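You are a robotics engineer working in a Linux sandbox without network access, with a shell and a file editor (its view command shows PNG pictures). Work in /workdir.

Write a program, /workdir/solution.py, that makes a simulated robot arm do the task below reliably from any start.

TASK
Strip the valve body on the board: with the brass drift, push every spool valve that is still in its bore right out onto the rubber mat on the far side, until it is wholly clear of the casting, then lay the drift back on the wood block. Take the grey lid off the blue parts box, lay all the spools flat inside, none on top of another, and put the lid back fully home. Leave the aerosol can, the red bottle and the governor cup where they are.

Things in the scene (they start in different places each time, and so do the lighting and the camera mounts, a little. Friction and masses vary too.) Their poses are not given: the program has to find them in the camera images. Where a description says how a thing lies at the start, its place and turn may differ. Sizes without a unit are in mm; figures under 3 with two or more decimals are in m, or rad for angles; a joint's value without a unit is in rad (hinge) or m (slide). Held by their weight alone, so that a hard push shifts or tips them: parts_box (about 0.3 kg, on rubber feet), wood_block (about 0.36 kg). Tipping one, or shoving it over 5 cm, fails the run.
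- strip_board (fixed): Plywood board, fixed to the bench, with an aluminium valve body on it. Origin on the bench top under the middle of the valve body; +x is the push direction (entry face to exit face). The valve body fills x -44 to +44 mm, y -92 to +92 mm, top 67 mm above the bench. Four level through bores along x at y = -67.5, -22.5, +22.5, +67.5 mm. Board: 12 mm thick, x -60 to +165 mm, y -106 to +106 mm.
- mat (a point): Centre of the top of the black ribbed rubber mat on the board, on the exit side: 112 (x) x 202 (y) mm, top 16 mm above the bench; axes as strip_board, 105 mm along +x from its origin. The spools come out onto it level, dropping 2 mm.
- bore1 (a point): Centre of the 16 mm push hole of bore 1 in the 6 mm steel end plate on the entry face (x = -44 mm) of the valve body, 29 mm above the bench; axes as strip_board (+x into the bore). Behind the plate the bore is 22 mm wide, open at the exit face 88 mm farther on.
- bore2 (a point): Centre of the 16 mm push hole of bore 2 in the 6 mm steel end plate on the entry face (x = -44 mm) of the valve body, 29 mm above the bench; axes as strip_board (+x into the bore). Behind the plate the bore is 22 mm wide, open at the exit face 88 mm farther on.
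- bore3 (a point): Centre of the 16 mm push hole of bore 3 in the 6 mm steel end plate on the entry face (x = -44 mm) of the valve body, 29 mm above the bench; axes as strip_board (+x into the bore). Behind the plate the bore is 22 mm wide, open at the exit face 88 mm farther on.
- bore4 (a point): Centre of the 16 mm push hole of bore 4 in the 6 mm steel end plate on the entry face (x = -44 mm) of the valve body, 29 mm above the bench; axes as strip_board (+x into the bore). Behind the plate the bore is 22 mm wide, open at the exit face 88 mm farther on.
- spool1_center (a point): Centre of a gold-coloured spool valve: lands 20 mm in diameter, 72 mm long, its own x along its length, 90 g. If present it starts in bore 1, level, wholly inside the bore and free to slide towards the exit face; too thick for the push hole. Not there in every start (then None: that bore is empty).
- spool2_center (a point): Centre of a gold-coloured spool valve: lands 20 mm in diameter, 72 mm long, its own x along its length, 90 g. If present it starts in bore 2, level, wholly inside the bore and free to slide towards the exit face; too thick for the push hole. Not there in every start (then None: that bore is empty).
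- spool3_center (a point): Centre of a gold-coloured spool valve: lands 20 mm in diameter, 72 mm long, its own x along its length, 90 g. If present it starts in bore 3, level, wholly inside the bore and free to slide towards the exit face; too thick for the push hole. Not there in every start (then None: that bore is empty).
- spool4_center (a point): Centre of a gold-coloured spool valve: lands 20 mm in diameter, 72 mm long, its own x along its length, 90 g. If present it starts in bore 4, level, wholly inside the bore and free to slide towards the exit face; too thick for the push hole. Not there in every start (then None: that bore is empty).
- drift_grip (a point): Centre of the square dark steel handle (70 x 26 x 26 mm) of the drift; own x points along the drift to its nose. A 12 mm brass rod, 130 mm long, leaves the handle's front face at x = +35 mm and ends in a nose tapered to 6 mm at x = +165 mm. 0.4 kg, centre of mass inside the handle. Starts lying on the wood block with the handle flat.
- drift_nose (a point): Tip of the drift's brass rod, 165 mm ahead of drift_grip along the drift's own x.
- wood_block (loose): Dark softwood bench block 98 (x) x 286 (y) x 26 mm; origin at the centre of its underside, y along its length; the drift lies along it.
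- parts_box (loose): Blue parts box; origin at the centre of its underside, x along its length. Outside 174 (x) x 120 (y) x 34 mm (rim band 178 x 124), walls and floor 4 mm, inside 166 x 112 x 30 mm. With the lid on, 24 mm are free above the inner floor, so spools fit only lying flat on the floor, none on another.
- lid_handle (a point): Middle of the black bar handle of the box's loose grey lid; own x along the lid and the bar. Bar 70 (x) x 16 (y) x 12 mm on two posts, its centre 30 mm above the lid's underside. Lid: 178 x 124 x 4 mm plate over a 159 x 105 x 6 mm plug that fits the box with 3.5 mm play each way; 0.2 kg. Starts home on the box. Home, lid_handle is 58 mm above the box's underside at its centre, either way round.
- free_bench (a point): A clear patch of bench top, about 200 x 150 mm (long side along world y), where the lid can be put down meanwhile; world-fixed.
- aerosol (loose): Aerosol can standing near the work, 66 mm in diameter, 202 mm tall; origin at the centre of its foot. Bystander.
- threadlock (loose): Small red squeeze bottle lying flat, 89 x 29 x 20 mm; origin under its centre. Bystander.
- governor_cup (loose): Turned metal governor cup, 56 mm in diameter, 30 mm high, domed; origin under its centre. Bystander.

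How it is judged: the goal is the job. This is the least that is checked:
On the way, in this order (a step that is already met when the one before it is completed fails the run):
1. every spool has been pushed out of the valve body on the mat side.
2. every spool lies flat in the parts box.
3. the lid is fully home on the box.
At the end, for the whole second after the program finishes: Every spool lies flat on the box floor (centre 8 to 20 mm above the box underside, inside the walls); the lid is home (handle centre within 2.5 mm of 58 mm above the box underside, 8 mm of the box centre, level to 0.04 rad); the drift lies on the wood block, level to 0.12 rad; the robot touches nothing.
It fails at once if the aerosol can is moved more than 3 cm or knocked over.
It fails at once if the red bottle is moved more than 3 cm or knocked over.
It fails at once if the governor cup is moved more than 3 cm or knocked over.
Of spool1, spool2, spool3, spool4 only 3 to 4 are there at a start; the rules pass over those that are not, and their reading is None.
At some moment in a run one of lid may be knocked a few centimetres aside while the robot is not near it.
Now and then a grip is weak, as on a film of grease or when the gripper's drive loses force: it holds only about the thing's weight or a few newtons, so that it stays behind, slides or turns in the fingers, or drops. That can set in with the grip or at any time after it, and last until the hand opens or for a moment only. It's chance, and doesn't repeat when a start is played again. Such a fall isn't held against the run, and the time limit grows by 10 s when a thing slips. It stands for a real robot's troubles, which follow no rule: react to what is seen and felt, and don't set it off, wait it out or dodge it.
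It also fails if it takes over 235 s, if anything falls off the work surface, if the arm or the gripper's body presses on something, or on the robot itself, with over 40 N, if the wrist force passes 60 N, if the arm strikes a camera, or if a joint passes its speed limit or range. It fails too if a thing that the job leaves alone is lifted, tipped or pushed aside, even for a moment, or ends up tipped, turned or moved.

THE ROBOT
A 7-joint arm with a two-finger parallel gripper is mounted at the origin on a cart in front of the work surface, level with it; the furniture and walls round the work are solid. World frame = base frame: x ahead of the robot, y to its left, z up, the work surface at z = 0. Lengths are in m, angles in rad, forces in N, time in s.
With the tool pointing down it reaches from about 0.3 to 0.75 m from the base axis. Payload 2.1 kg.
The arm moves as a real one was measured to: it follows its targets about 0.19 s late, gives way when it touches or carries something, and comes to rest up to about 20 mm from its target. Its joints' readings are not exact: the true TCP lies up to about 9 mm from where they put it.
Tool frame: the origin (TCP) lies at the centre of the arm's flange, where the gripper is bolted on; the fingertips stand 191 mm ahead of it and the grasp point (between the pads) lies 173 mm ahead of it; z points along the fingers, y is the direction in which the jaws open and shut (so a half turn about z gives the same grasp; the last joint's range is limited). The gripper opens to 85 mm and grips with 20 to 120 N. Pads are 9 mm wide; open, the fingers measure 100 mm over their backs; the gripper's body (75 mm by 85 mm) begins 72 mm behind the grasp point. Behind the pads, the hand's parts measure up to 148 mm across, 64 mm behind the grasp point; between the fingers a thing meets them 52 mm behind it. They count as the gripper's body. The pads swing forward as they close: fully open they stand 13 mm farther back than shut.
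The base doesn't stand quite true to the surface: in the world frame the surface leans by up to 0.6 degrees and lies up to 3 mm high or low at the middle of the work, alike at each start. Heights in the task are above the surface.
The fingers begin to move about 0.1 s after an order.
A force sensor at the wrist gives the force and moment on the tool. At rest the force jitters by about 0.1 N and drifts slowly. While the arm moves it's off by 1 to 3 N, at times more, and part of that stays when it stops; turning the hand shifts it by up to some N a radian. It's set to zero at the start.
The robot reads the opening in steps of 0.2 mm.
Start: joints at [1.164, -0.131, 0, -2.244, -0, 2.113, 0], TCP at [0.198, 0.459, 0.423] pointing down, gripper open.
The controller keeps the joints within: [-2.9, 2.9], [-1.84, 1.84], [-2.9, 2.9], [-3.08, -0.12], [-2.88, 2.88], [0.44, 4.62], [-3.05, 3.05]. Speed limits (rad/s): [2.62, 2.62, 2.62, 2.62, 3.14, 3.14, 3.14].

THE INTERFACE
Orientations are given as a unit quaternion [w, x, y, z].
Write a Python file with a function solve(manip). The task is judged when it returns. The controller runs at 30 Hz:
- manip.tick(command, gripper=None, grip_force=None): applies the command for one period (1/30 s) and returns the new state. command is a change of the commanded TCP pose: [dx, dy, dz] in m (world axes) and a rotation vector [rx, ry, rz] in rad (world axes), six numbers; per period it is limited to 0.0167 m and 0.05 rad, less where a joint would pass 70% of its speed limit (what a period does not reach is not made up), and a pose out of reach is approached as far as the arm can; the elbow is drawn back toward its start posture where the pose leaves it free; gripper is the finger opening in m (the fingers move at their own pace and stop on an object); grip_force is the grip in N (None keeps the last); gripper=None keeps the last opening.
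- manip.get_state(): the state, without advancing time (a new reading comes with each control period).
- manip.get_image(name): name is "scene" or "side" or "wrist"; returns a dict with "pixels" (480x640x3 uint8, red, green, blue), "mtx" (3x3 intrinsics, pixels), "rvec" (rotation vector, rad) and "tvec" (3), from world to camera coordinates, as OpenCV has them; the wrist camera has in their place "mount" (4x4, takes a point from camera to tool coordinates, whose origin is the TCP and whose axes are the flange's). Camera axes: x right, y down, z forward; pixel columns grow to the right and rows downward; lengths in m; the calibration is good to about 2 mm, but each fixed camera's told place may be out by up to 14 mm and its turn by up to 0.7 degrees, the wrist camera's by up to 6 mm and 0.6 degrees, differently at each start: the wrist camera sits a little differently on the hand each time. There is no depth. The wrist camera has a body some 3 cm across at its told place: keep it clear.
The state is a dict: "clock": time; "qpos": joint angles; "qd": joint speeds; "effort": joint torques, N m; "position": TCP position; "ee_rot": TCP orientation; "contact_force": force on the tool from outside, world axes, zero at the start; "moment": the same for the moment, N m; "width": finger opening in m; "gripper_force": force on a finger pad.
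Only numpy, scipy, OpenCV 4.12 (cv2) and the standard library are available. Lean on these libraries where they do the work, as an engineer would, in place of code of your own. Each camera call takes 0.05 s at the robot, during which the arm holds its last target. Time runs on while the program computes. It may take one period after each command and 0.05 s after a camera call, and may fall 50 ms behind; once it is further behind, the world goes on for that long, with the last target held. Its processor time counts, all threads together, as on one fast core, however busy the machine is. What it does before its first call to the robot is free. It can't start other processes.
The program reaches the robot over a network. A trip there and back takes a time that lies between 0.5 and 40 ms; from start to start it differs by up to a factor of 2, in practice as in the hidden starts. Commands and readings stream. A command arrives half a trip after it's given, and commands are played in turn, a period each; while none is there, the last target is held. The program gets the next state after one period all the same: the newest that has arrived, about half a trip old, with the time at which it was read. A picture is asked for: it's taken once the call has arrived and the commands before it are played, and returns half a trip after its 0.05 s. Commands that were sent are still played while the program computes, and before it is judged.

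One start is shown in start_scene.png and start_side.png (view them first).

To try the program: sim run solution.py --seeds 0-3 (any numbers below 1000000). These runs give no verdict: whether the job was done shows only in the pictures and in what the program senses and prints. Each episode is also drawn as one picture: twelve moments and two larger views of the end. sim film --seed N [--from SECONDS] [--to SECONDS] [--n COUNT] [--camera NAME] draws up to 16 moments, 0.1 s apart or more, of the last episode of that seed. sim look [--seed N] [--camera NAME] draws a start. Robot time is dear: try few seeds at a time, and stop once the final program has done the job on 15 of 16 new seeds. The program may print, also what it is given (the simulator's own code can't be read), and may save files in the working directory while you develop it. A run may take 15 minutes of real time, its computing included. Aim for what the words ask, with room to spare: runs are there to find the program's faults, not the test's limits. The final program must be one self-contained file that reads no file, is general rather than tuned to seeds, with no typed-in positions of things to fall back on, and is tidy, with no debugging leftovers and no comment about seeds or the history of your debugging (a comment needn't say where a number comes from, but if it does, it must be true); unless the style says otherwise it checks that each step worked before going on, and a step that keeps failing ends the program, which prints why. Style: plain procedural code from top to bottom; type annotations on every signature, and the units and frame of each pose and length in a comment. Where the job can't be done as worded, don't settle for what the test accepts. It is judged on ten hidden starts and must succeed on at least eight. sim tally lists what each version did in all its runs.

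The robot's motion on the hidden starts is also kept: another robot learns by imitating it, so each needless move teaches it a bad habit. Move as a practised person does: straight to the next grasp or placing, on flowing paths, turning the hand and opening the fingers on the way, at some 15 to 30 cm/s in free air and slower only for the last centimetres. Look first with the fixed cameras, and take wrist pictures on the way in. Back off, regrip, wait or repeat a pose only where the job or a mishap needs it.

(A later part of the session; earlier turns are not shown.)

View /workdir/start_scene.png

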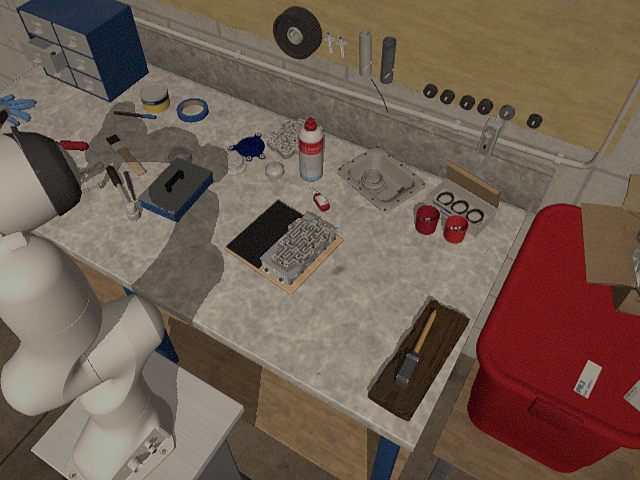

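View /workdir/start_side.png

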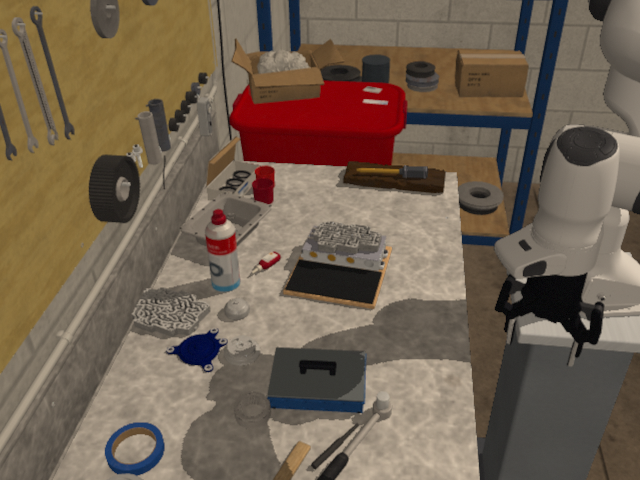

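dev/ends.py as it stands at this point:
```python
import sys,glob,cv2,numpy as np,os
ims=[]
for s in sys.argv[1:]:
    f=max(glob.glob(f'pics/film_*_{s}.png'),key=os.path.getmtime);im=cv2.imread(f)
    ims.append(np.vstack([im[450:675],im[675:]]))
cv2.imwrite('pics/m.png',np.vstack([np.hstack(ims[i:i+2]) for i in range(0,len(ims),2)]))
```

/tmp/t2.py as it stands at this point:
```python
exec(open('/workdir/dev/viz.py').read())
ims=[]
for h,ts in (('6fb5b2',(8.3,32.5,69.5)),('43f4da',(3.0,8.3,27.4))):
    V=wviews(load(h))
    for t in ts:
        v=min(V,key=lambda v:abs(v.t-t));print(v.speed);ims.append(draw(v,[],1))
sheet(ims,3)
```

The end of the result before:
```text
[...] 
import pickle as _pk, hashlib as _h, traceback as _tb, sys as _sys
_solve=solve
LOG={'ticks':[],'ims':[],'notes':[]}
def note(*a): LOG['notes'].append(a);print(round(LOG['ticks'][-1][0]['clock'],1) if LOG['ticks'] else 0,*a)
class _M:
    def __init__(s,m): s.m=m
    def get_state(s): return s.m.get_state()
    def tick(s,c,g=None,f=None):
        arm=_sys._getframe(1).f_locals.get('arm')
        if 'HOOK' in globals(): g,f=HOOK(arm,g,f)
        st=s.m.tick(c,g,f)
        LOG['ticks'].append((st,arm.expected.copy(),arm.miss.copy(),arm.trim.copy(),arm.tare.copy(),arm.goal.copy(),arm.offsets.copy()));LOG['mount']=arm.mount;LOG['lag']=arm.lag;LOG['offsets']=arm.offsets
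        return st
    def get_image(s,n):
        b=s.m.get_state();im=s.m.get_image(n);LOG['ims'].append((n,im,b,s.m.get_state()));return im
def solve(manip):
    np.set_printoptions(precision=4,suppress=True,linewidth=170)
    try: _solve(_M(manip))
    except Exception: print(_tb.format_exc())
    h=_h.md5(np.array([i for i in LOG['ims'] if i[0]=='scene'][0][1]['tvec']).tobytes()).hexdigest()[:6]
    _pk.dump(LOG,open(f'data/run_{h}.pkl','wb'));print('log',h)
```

```bash
cd /workdir && export OPENBLAS_NUM_THREADS=1 && cat > /tmp/r.py <<'E'
exec(open('/workdir/dev/viz.py').read())
L=load('6f2533')
for n in L['notes']:
    if n[0] in('rings','held','sight','drift low','grasp','push'):print(*n)
V=wviews(L);_,m0=rawviews(L)
print('tilt',pose_numbers(L['mount']@invert(m0)))
for i,v in enumerate(V):print(i,round(v.t,2),v.b['width'],np.round(v.b['qd'],2))
sheet([draw(v,[],1) for v in V[4:10]],3)
E
python3 /tmp/r.py
```

View /workdir/pics/m.png

```text
sight 0.99 [-4.4543  2.8391  4.2613 22.5268 -5.0483 -8.6519]
sight 0.95 [-1.7517  3.8623 -0.096   1.5622  1.558  -0.8088]
drift low 0.9745762711864406 [-0.3305 -0.0772  0.0404  0.7441  0.0002  0.    ]
grasp 0.021291 [0.4091 1.2982 1.825 ]
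held 1.0 [-0.0169  0.0001 -0.0108 -0.0074  0.0011 -0.    ]
rings 1.0 [425.2 309.4]
rings 1.0 [425.3 309.5]
sight 0.92 [-1.248   3.3561 -1.9778 -3.2741 -0.3137 -0.6053]
rings 1.0 [425.2 309.6]
push [-0.0675  0.03  ] 0.09712347021468007 [ 0.4151 -0.1146  0.4833] [-0.0005  0.0008 -0.0007]
rings 1.0 [425.3 309.6]
rings 1.0 [425.3 309.6]
push [0.0225 0.03  ] 0.09706722884698615 [0.2503 0.1977 0.3622] [-0.0002  0.0009 -0.0006]
rings 1.0 [425.3 309.7]
rings 1.0 [425.3 309.6]
push [0.0675 0.03  ] 0.09707011674300406 [ 0.3491 -0.1993  0.388 ] [ 0.0001  0.0009 -0.0006]
rings 1.0 [425.4 309.7]
tilt [ 0.0002  0.      0.      0.     -0.0015  0.0002]
0 0.12 0.085466 [0. 0. 0. 0. 0. 0. 0.]
1 2.24 0.085013 [-0.35  0.3  -0.18  0.23  0.    0.05  0.01]
2 2.81 0.085013 [-0.38  0.21 -0.15  0.2   0.09 -0.   -0.  ]
3 4.28 0.055115000000000004 [-0.33  0.36  0.08  0.33  0.1   0.01  0.09]
4 4.74 0.054964000000000006 [-0.21  0.23  0.22  0.04  0.    0.22  0.  ]
5 6.11 0.021291 [-0.07 -0.    0.07  0.01 -0.04  0.    0.05]
6 7.74 0.021291 [-0.   -0.1   0.03 -0.23  0.16  0.    0.22]
7 9.11 0.021291 [ 0.03  0.01 -0.   -0.    0.    0.01  0.06]
8 11.18 0.021291 [ 0.01 -0.01  0.01 -0.01  0.    0.    0.  ]
9 13.31 0.021291 [-0.02 -0.08 -0.   -0.15 -0.    0.07 -0.02]
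10 15.38 0.021291 [ 0.03  0.    0.   -0.01  0.   -0.    0.01]
11 17.24 0.021291 [-0.05 -0.15 -0.   -0.18 -0.02  0.05 -0.04]
12 19.31 0.021291 [ 0.03 -0.    0.   -0.01 -0.    0.    0.03]
13 23.74 0.054964000000000006 [ 0.   -0.18 -0.    0.01  0.   -0.18 -0.02]
```

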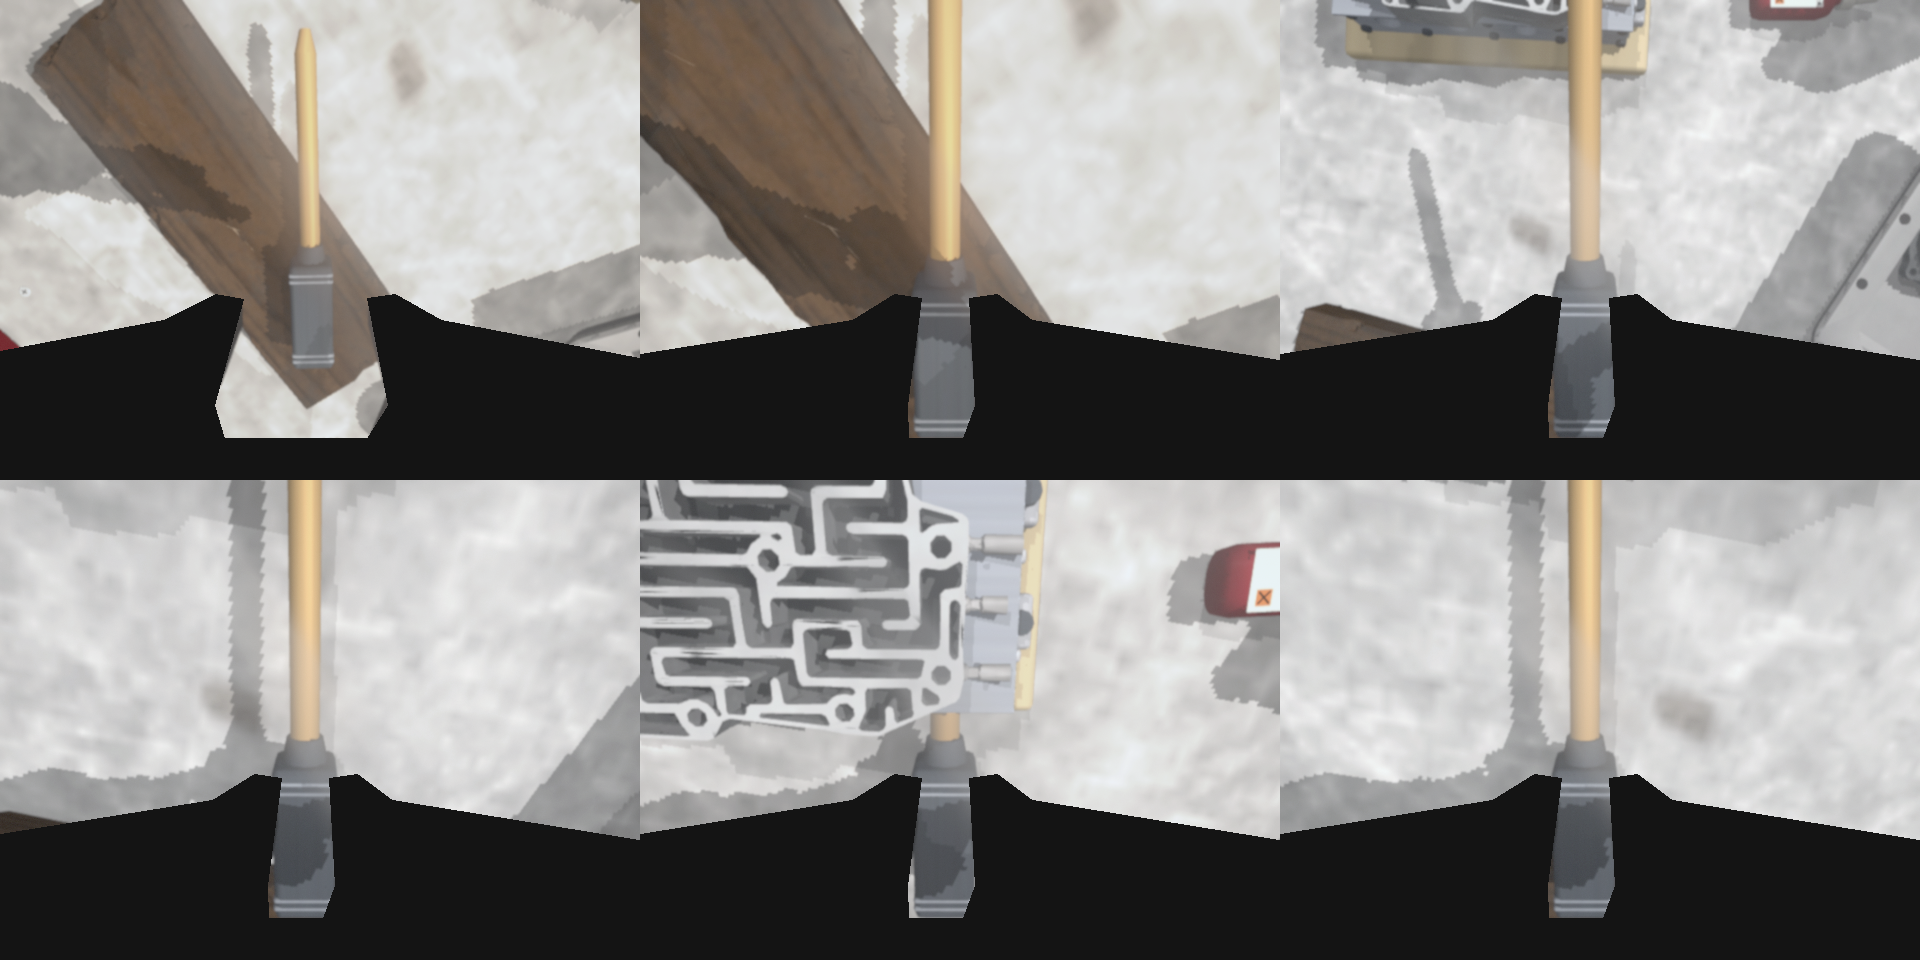

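```bash
cd /workdir && sim run solution.py --seeds 304-307 && python3 dev/ends.py 304 305 306 307
```

View /workdir/pics/m.png

```text
seed 304: ran (70.43 s, 0.98 s of it while the program computed)
  peaks (forces smoothed over 0.04 s; joint_speed as a share of its limit): {'wrist_N': 6.8, 'joint_speed': 0.43}
  printed:
    done: 4 spools boxed, lid home, drift on its block
seed 305: ran (89.0 s, 1.77 s of it while the program computed)
  peaks (forces smoothed over 0.04 s; joint_speed as a share of its limit): {'wrist_N': 7.15, 'joint_speed': 0.54}
  printed:
    the drift slipped
    looking for the drift
    done: 4 spools boxed, lid home, drift on its block
seed 306: ran (62.24 s, 0.92 s of it while the program computed)
  peaks (forces smoothed over 0.04 s; joint_speed as a share of its limit): {'wrist_N': 15.05, 'joint_speed': 0.37}
  printed:
    done: 3 spools boxed, lid home, drift on its block
seed 307: ran (68.96 s, 1.12 s of it while the program computed)
  peaks (forces smoothed over 0.04 s; joint_speed as a share of its limit): {'wrist_N': 10.89, 'joint_speed': 0.44}
  printed:
    done: 4 spools boxed, lid home, drift on its block
seed 304 drawn, picture: /workdir/pics/film_45_304.png
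seed 305 drawn, picture: /workdir/pics/film_45_305.png
seed 306 drawn, picture: /workdir/pics/film_45_306.png
seed 307 drawn, picture: /workdir/pics/film_45_307.png
4 run
```

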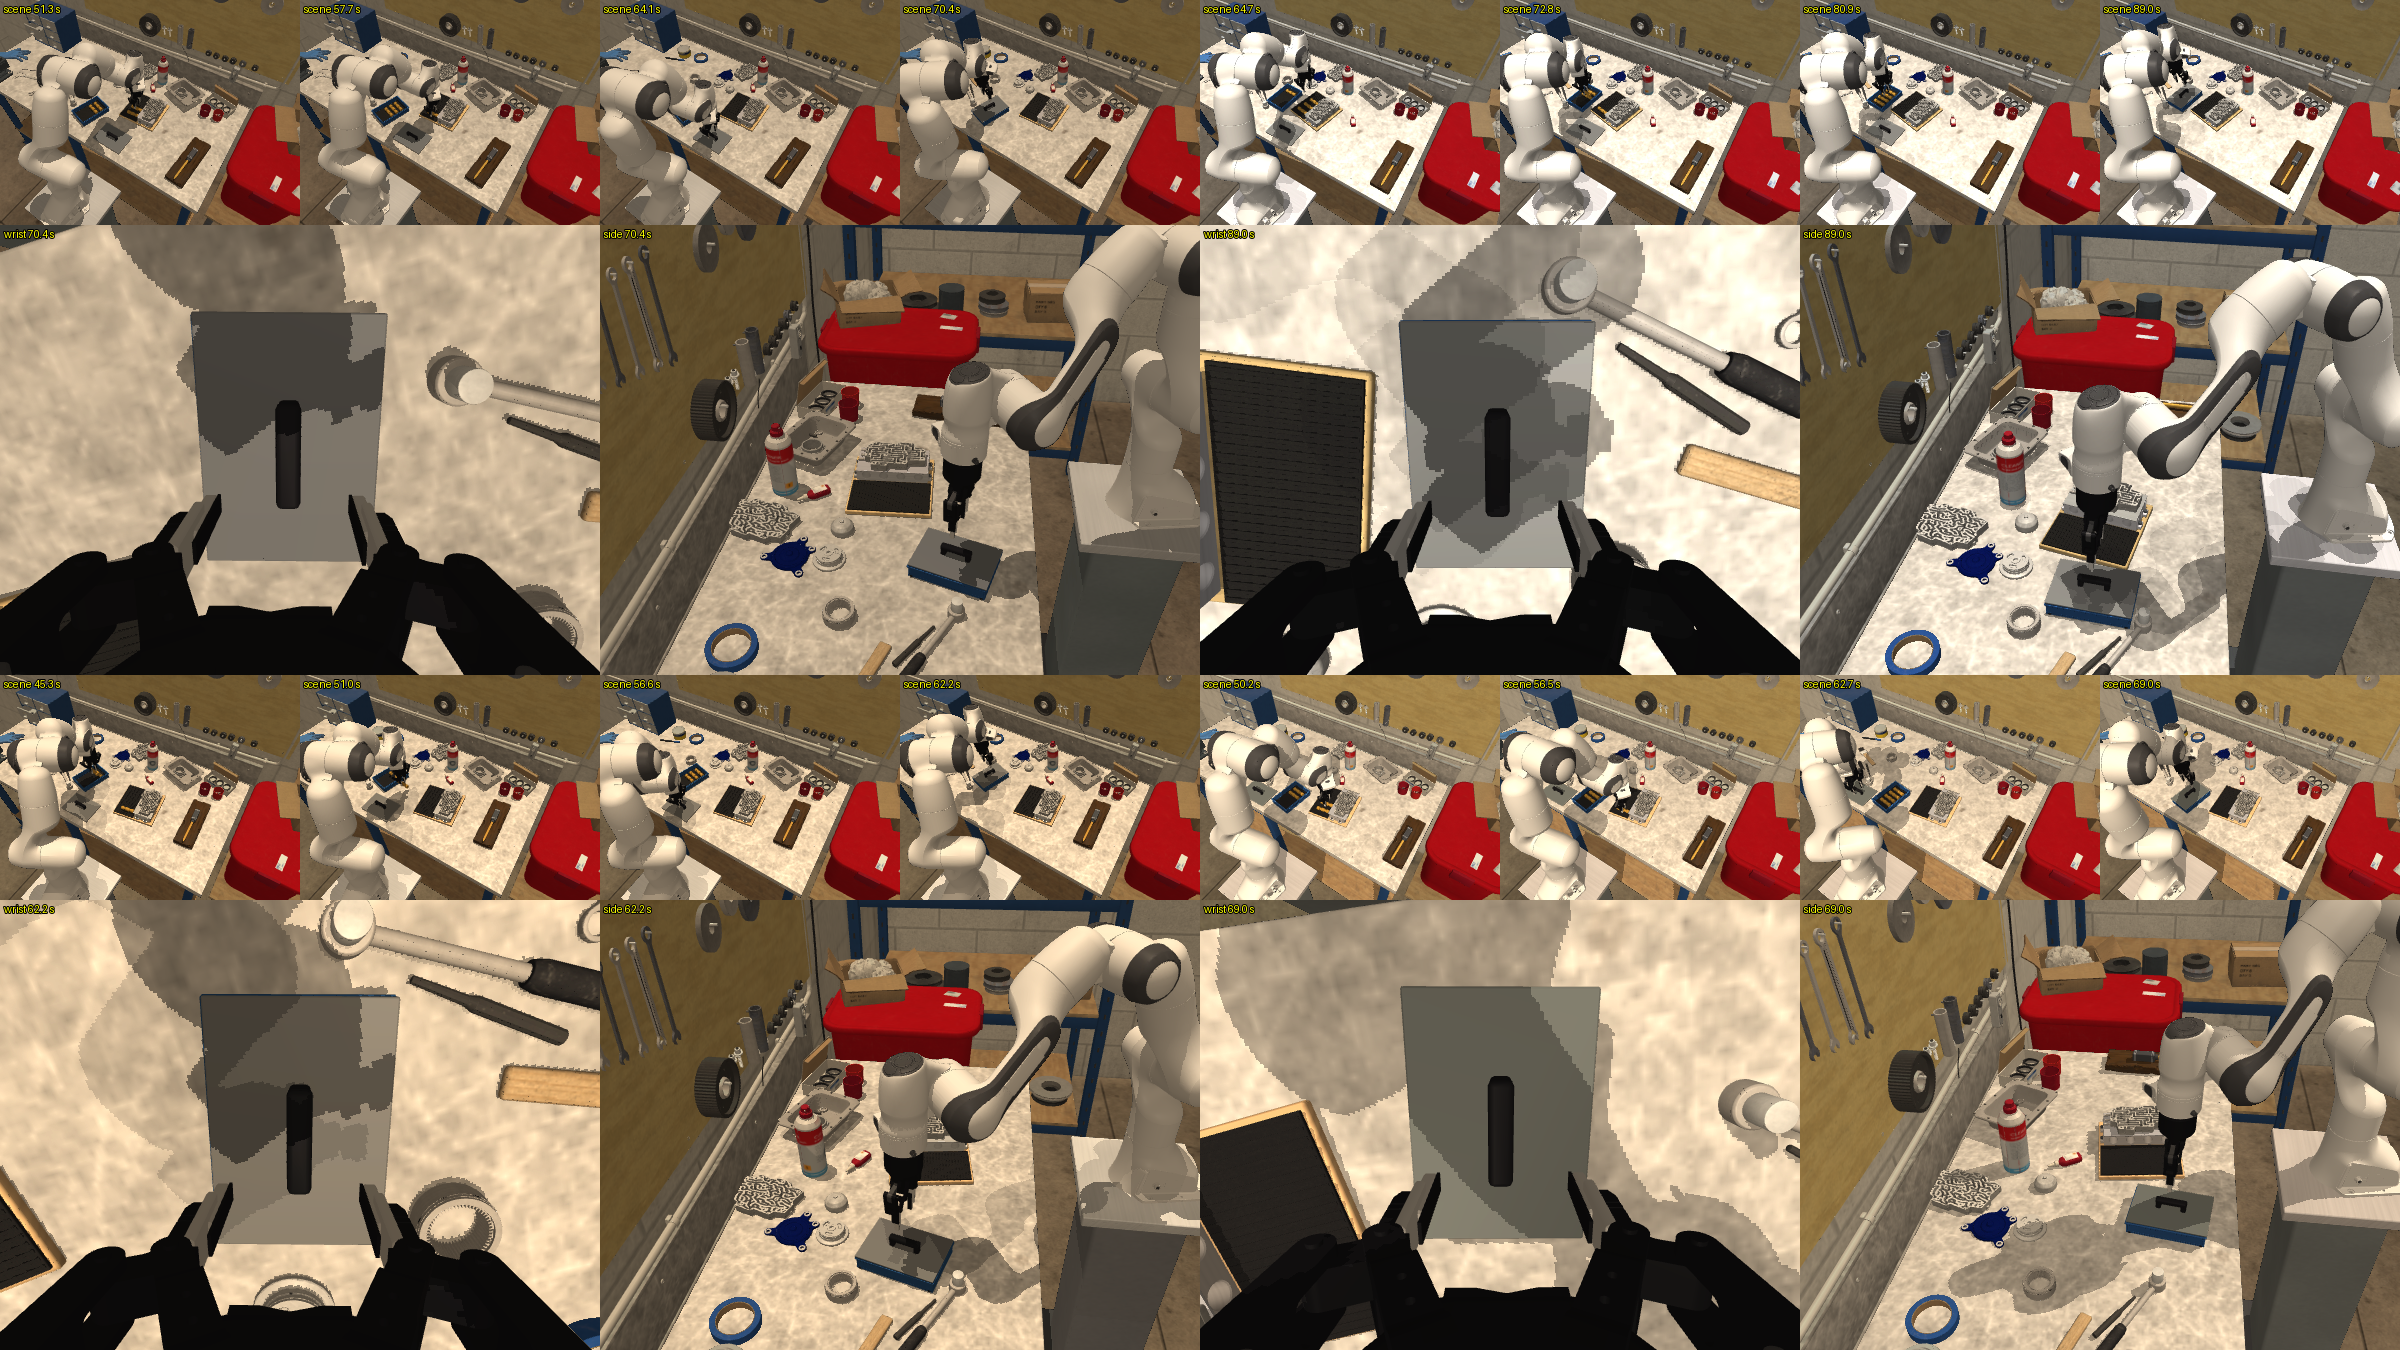

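```bash
cd /workdir && sim film --seed 305 --from 5 --to 38 --n 16 --camera scene; sim look --seed 306 --camera side; sim tally | tail -3
```

```text
picture: /workdir/pics/part_2_305.png
picture: /workdir/pics/look_56.png
version 18, dev/run.py: 4 runs, on seeds 200,204-206; peak wrist force 19 N, highest fall 0 mm, largest shift of a thing to be left alone 0 mm
version 19, solution.py as it stands: 8 runs, on seeds 300-307; peak wrist force 15 N, highest fall 3 mm, largest shift of a thing to be left alone 0 mm
version 20, dev/run.py: 1 runs, on seeds 301; peak wrist force 5 N, highest fall 0 mm, largest shift of a thing to be left alone 0 mm
```

View /workdir/pics/part_2_305.png

View /workdir/pics/look_56.png

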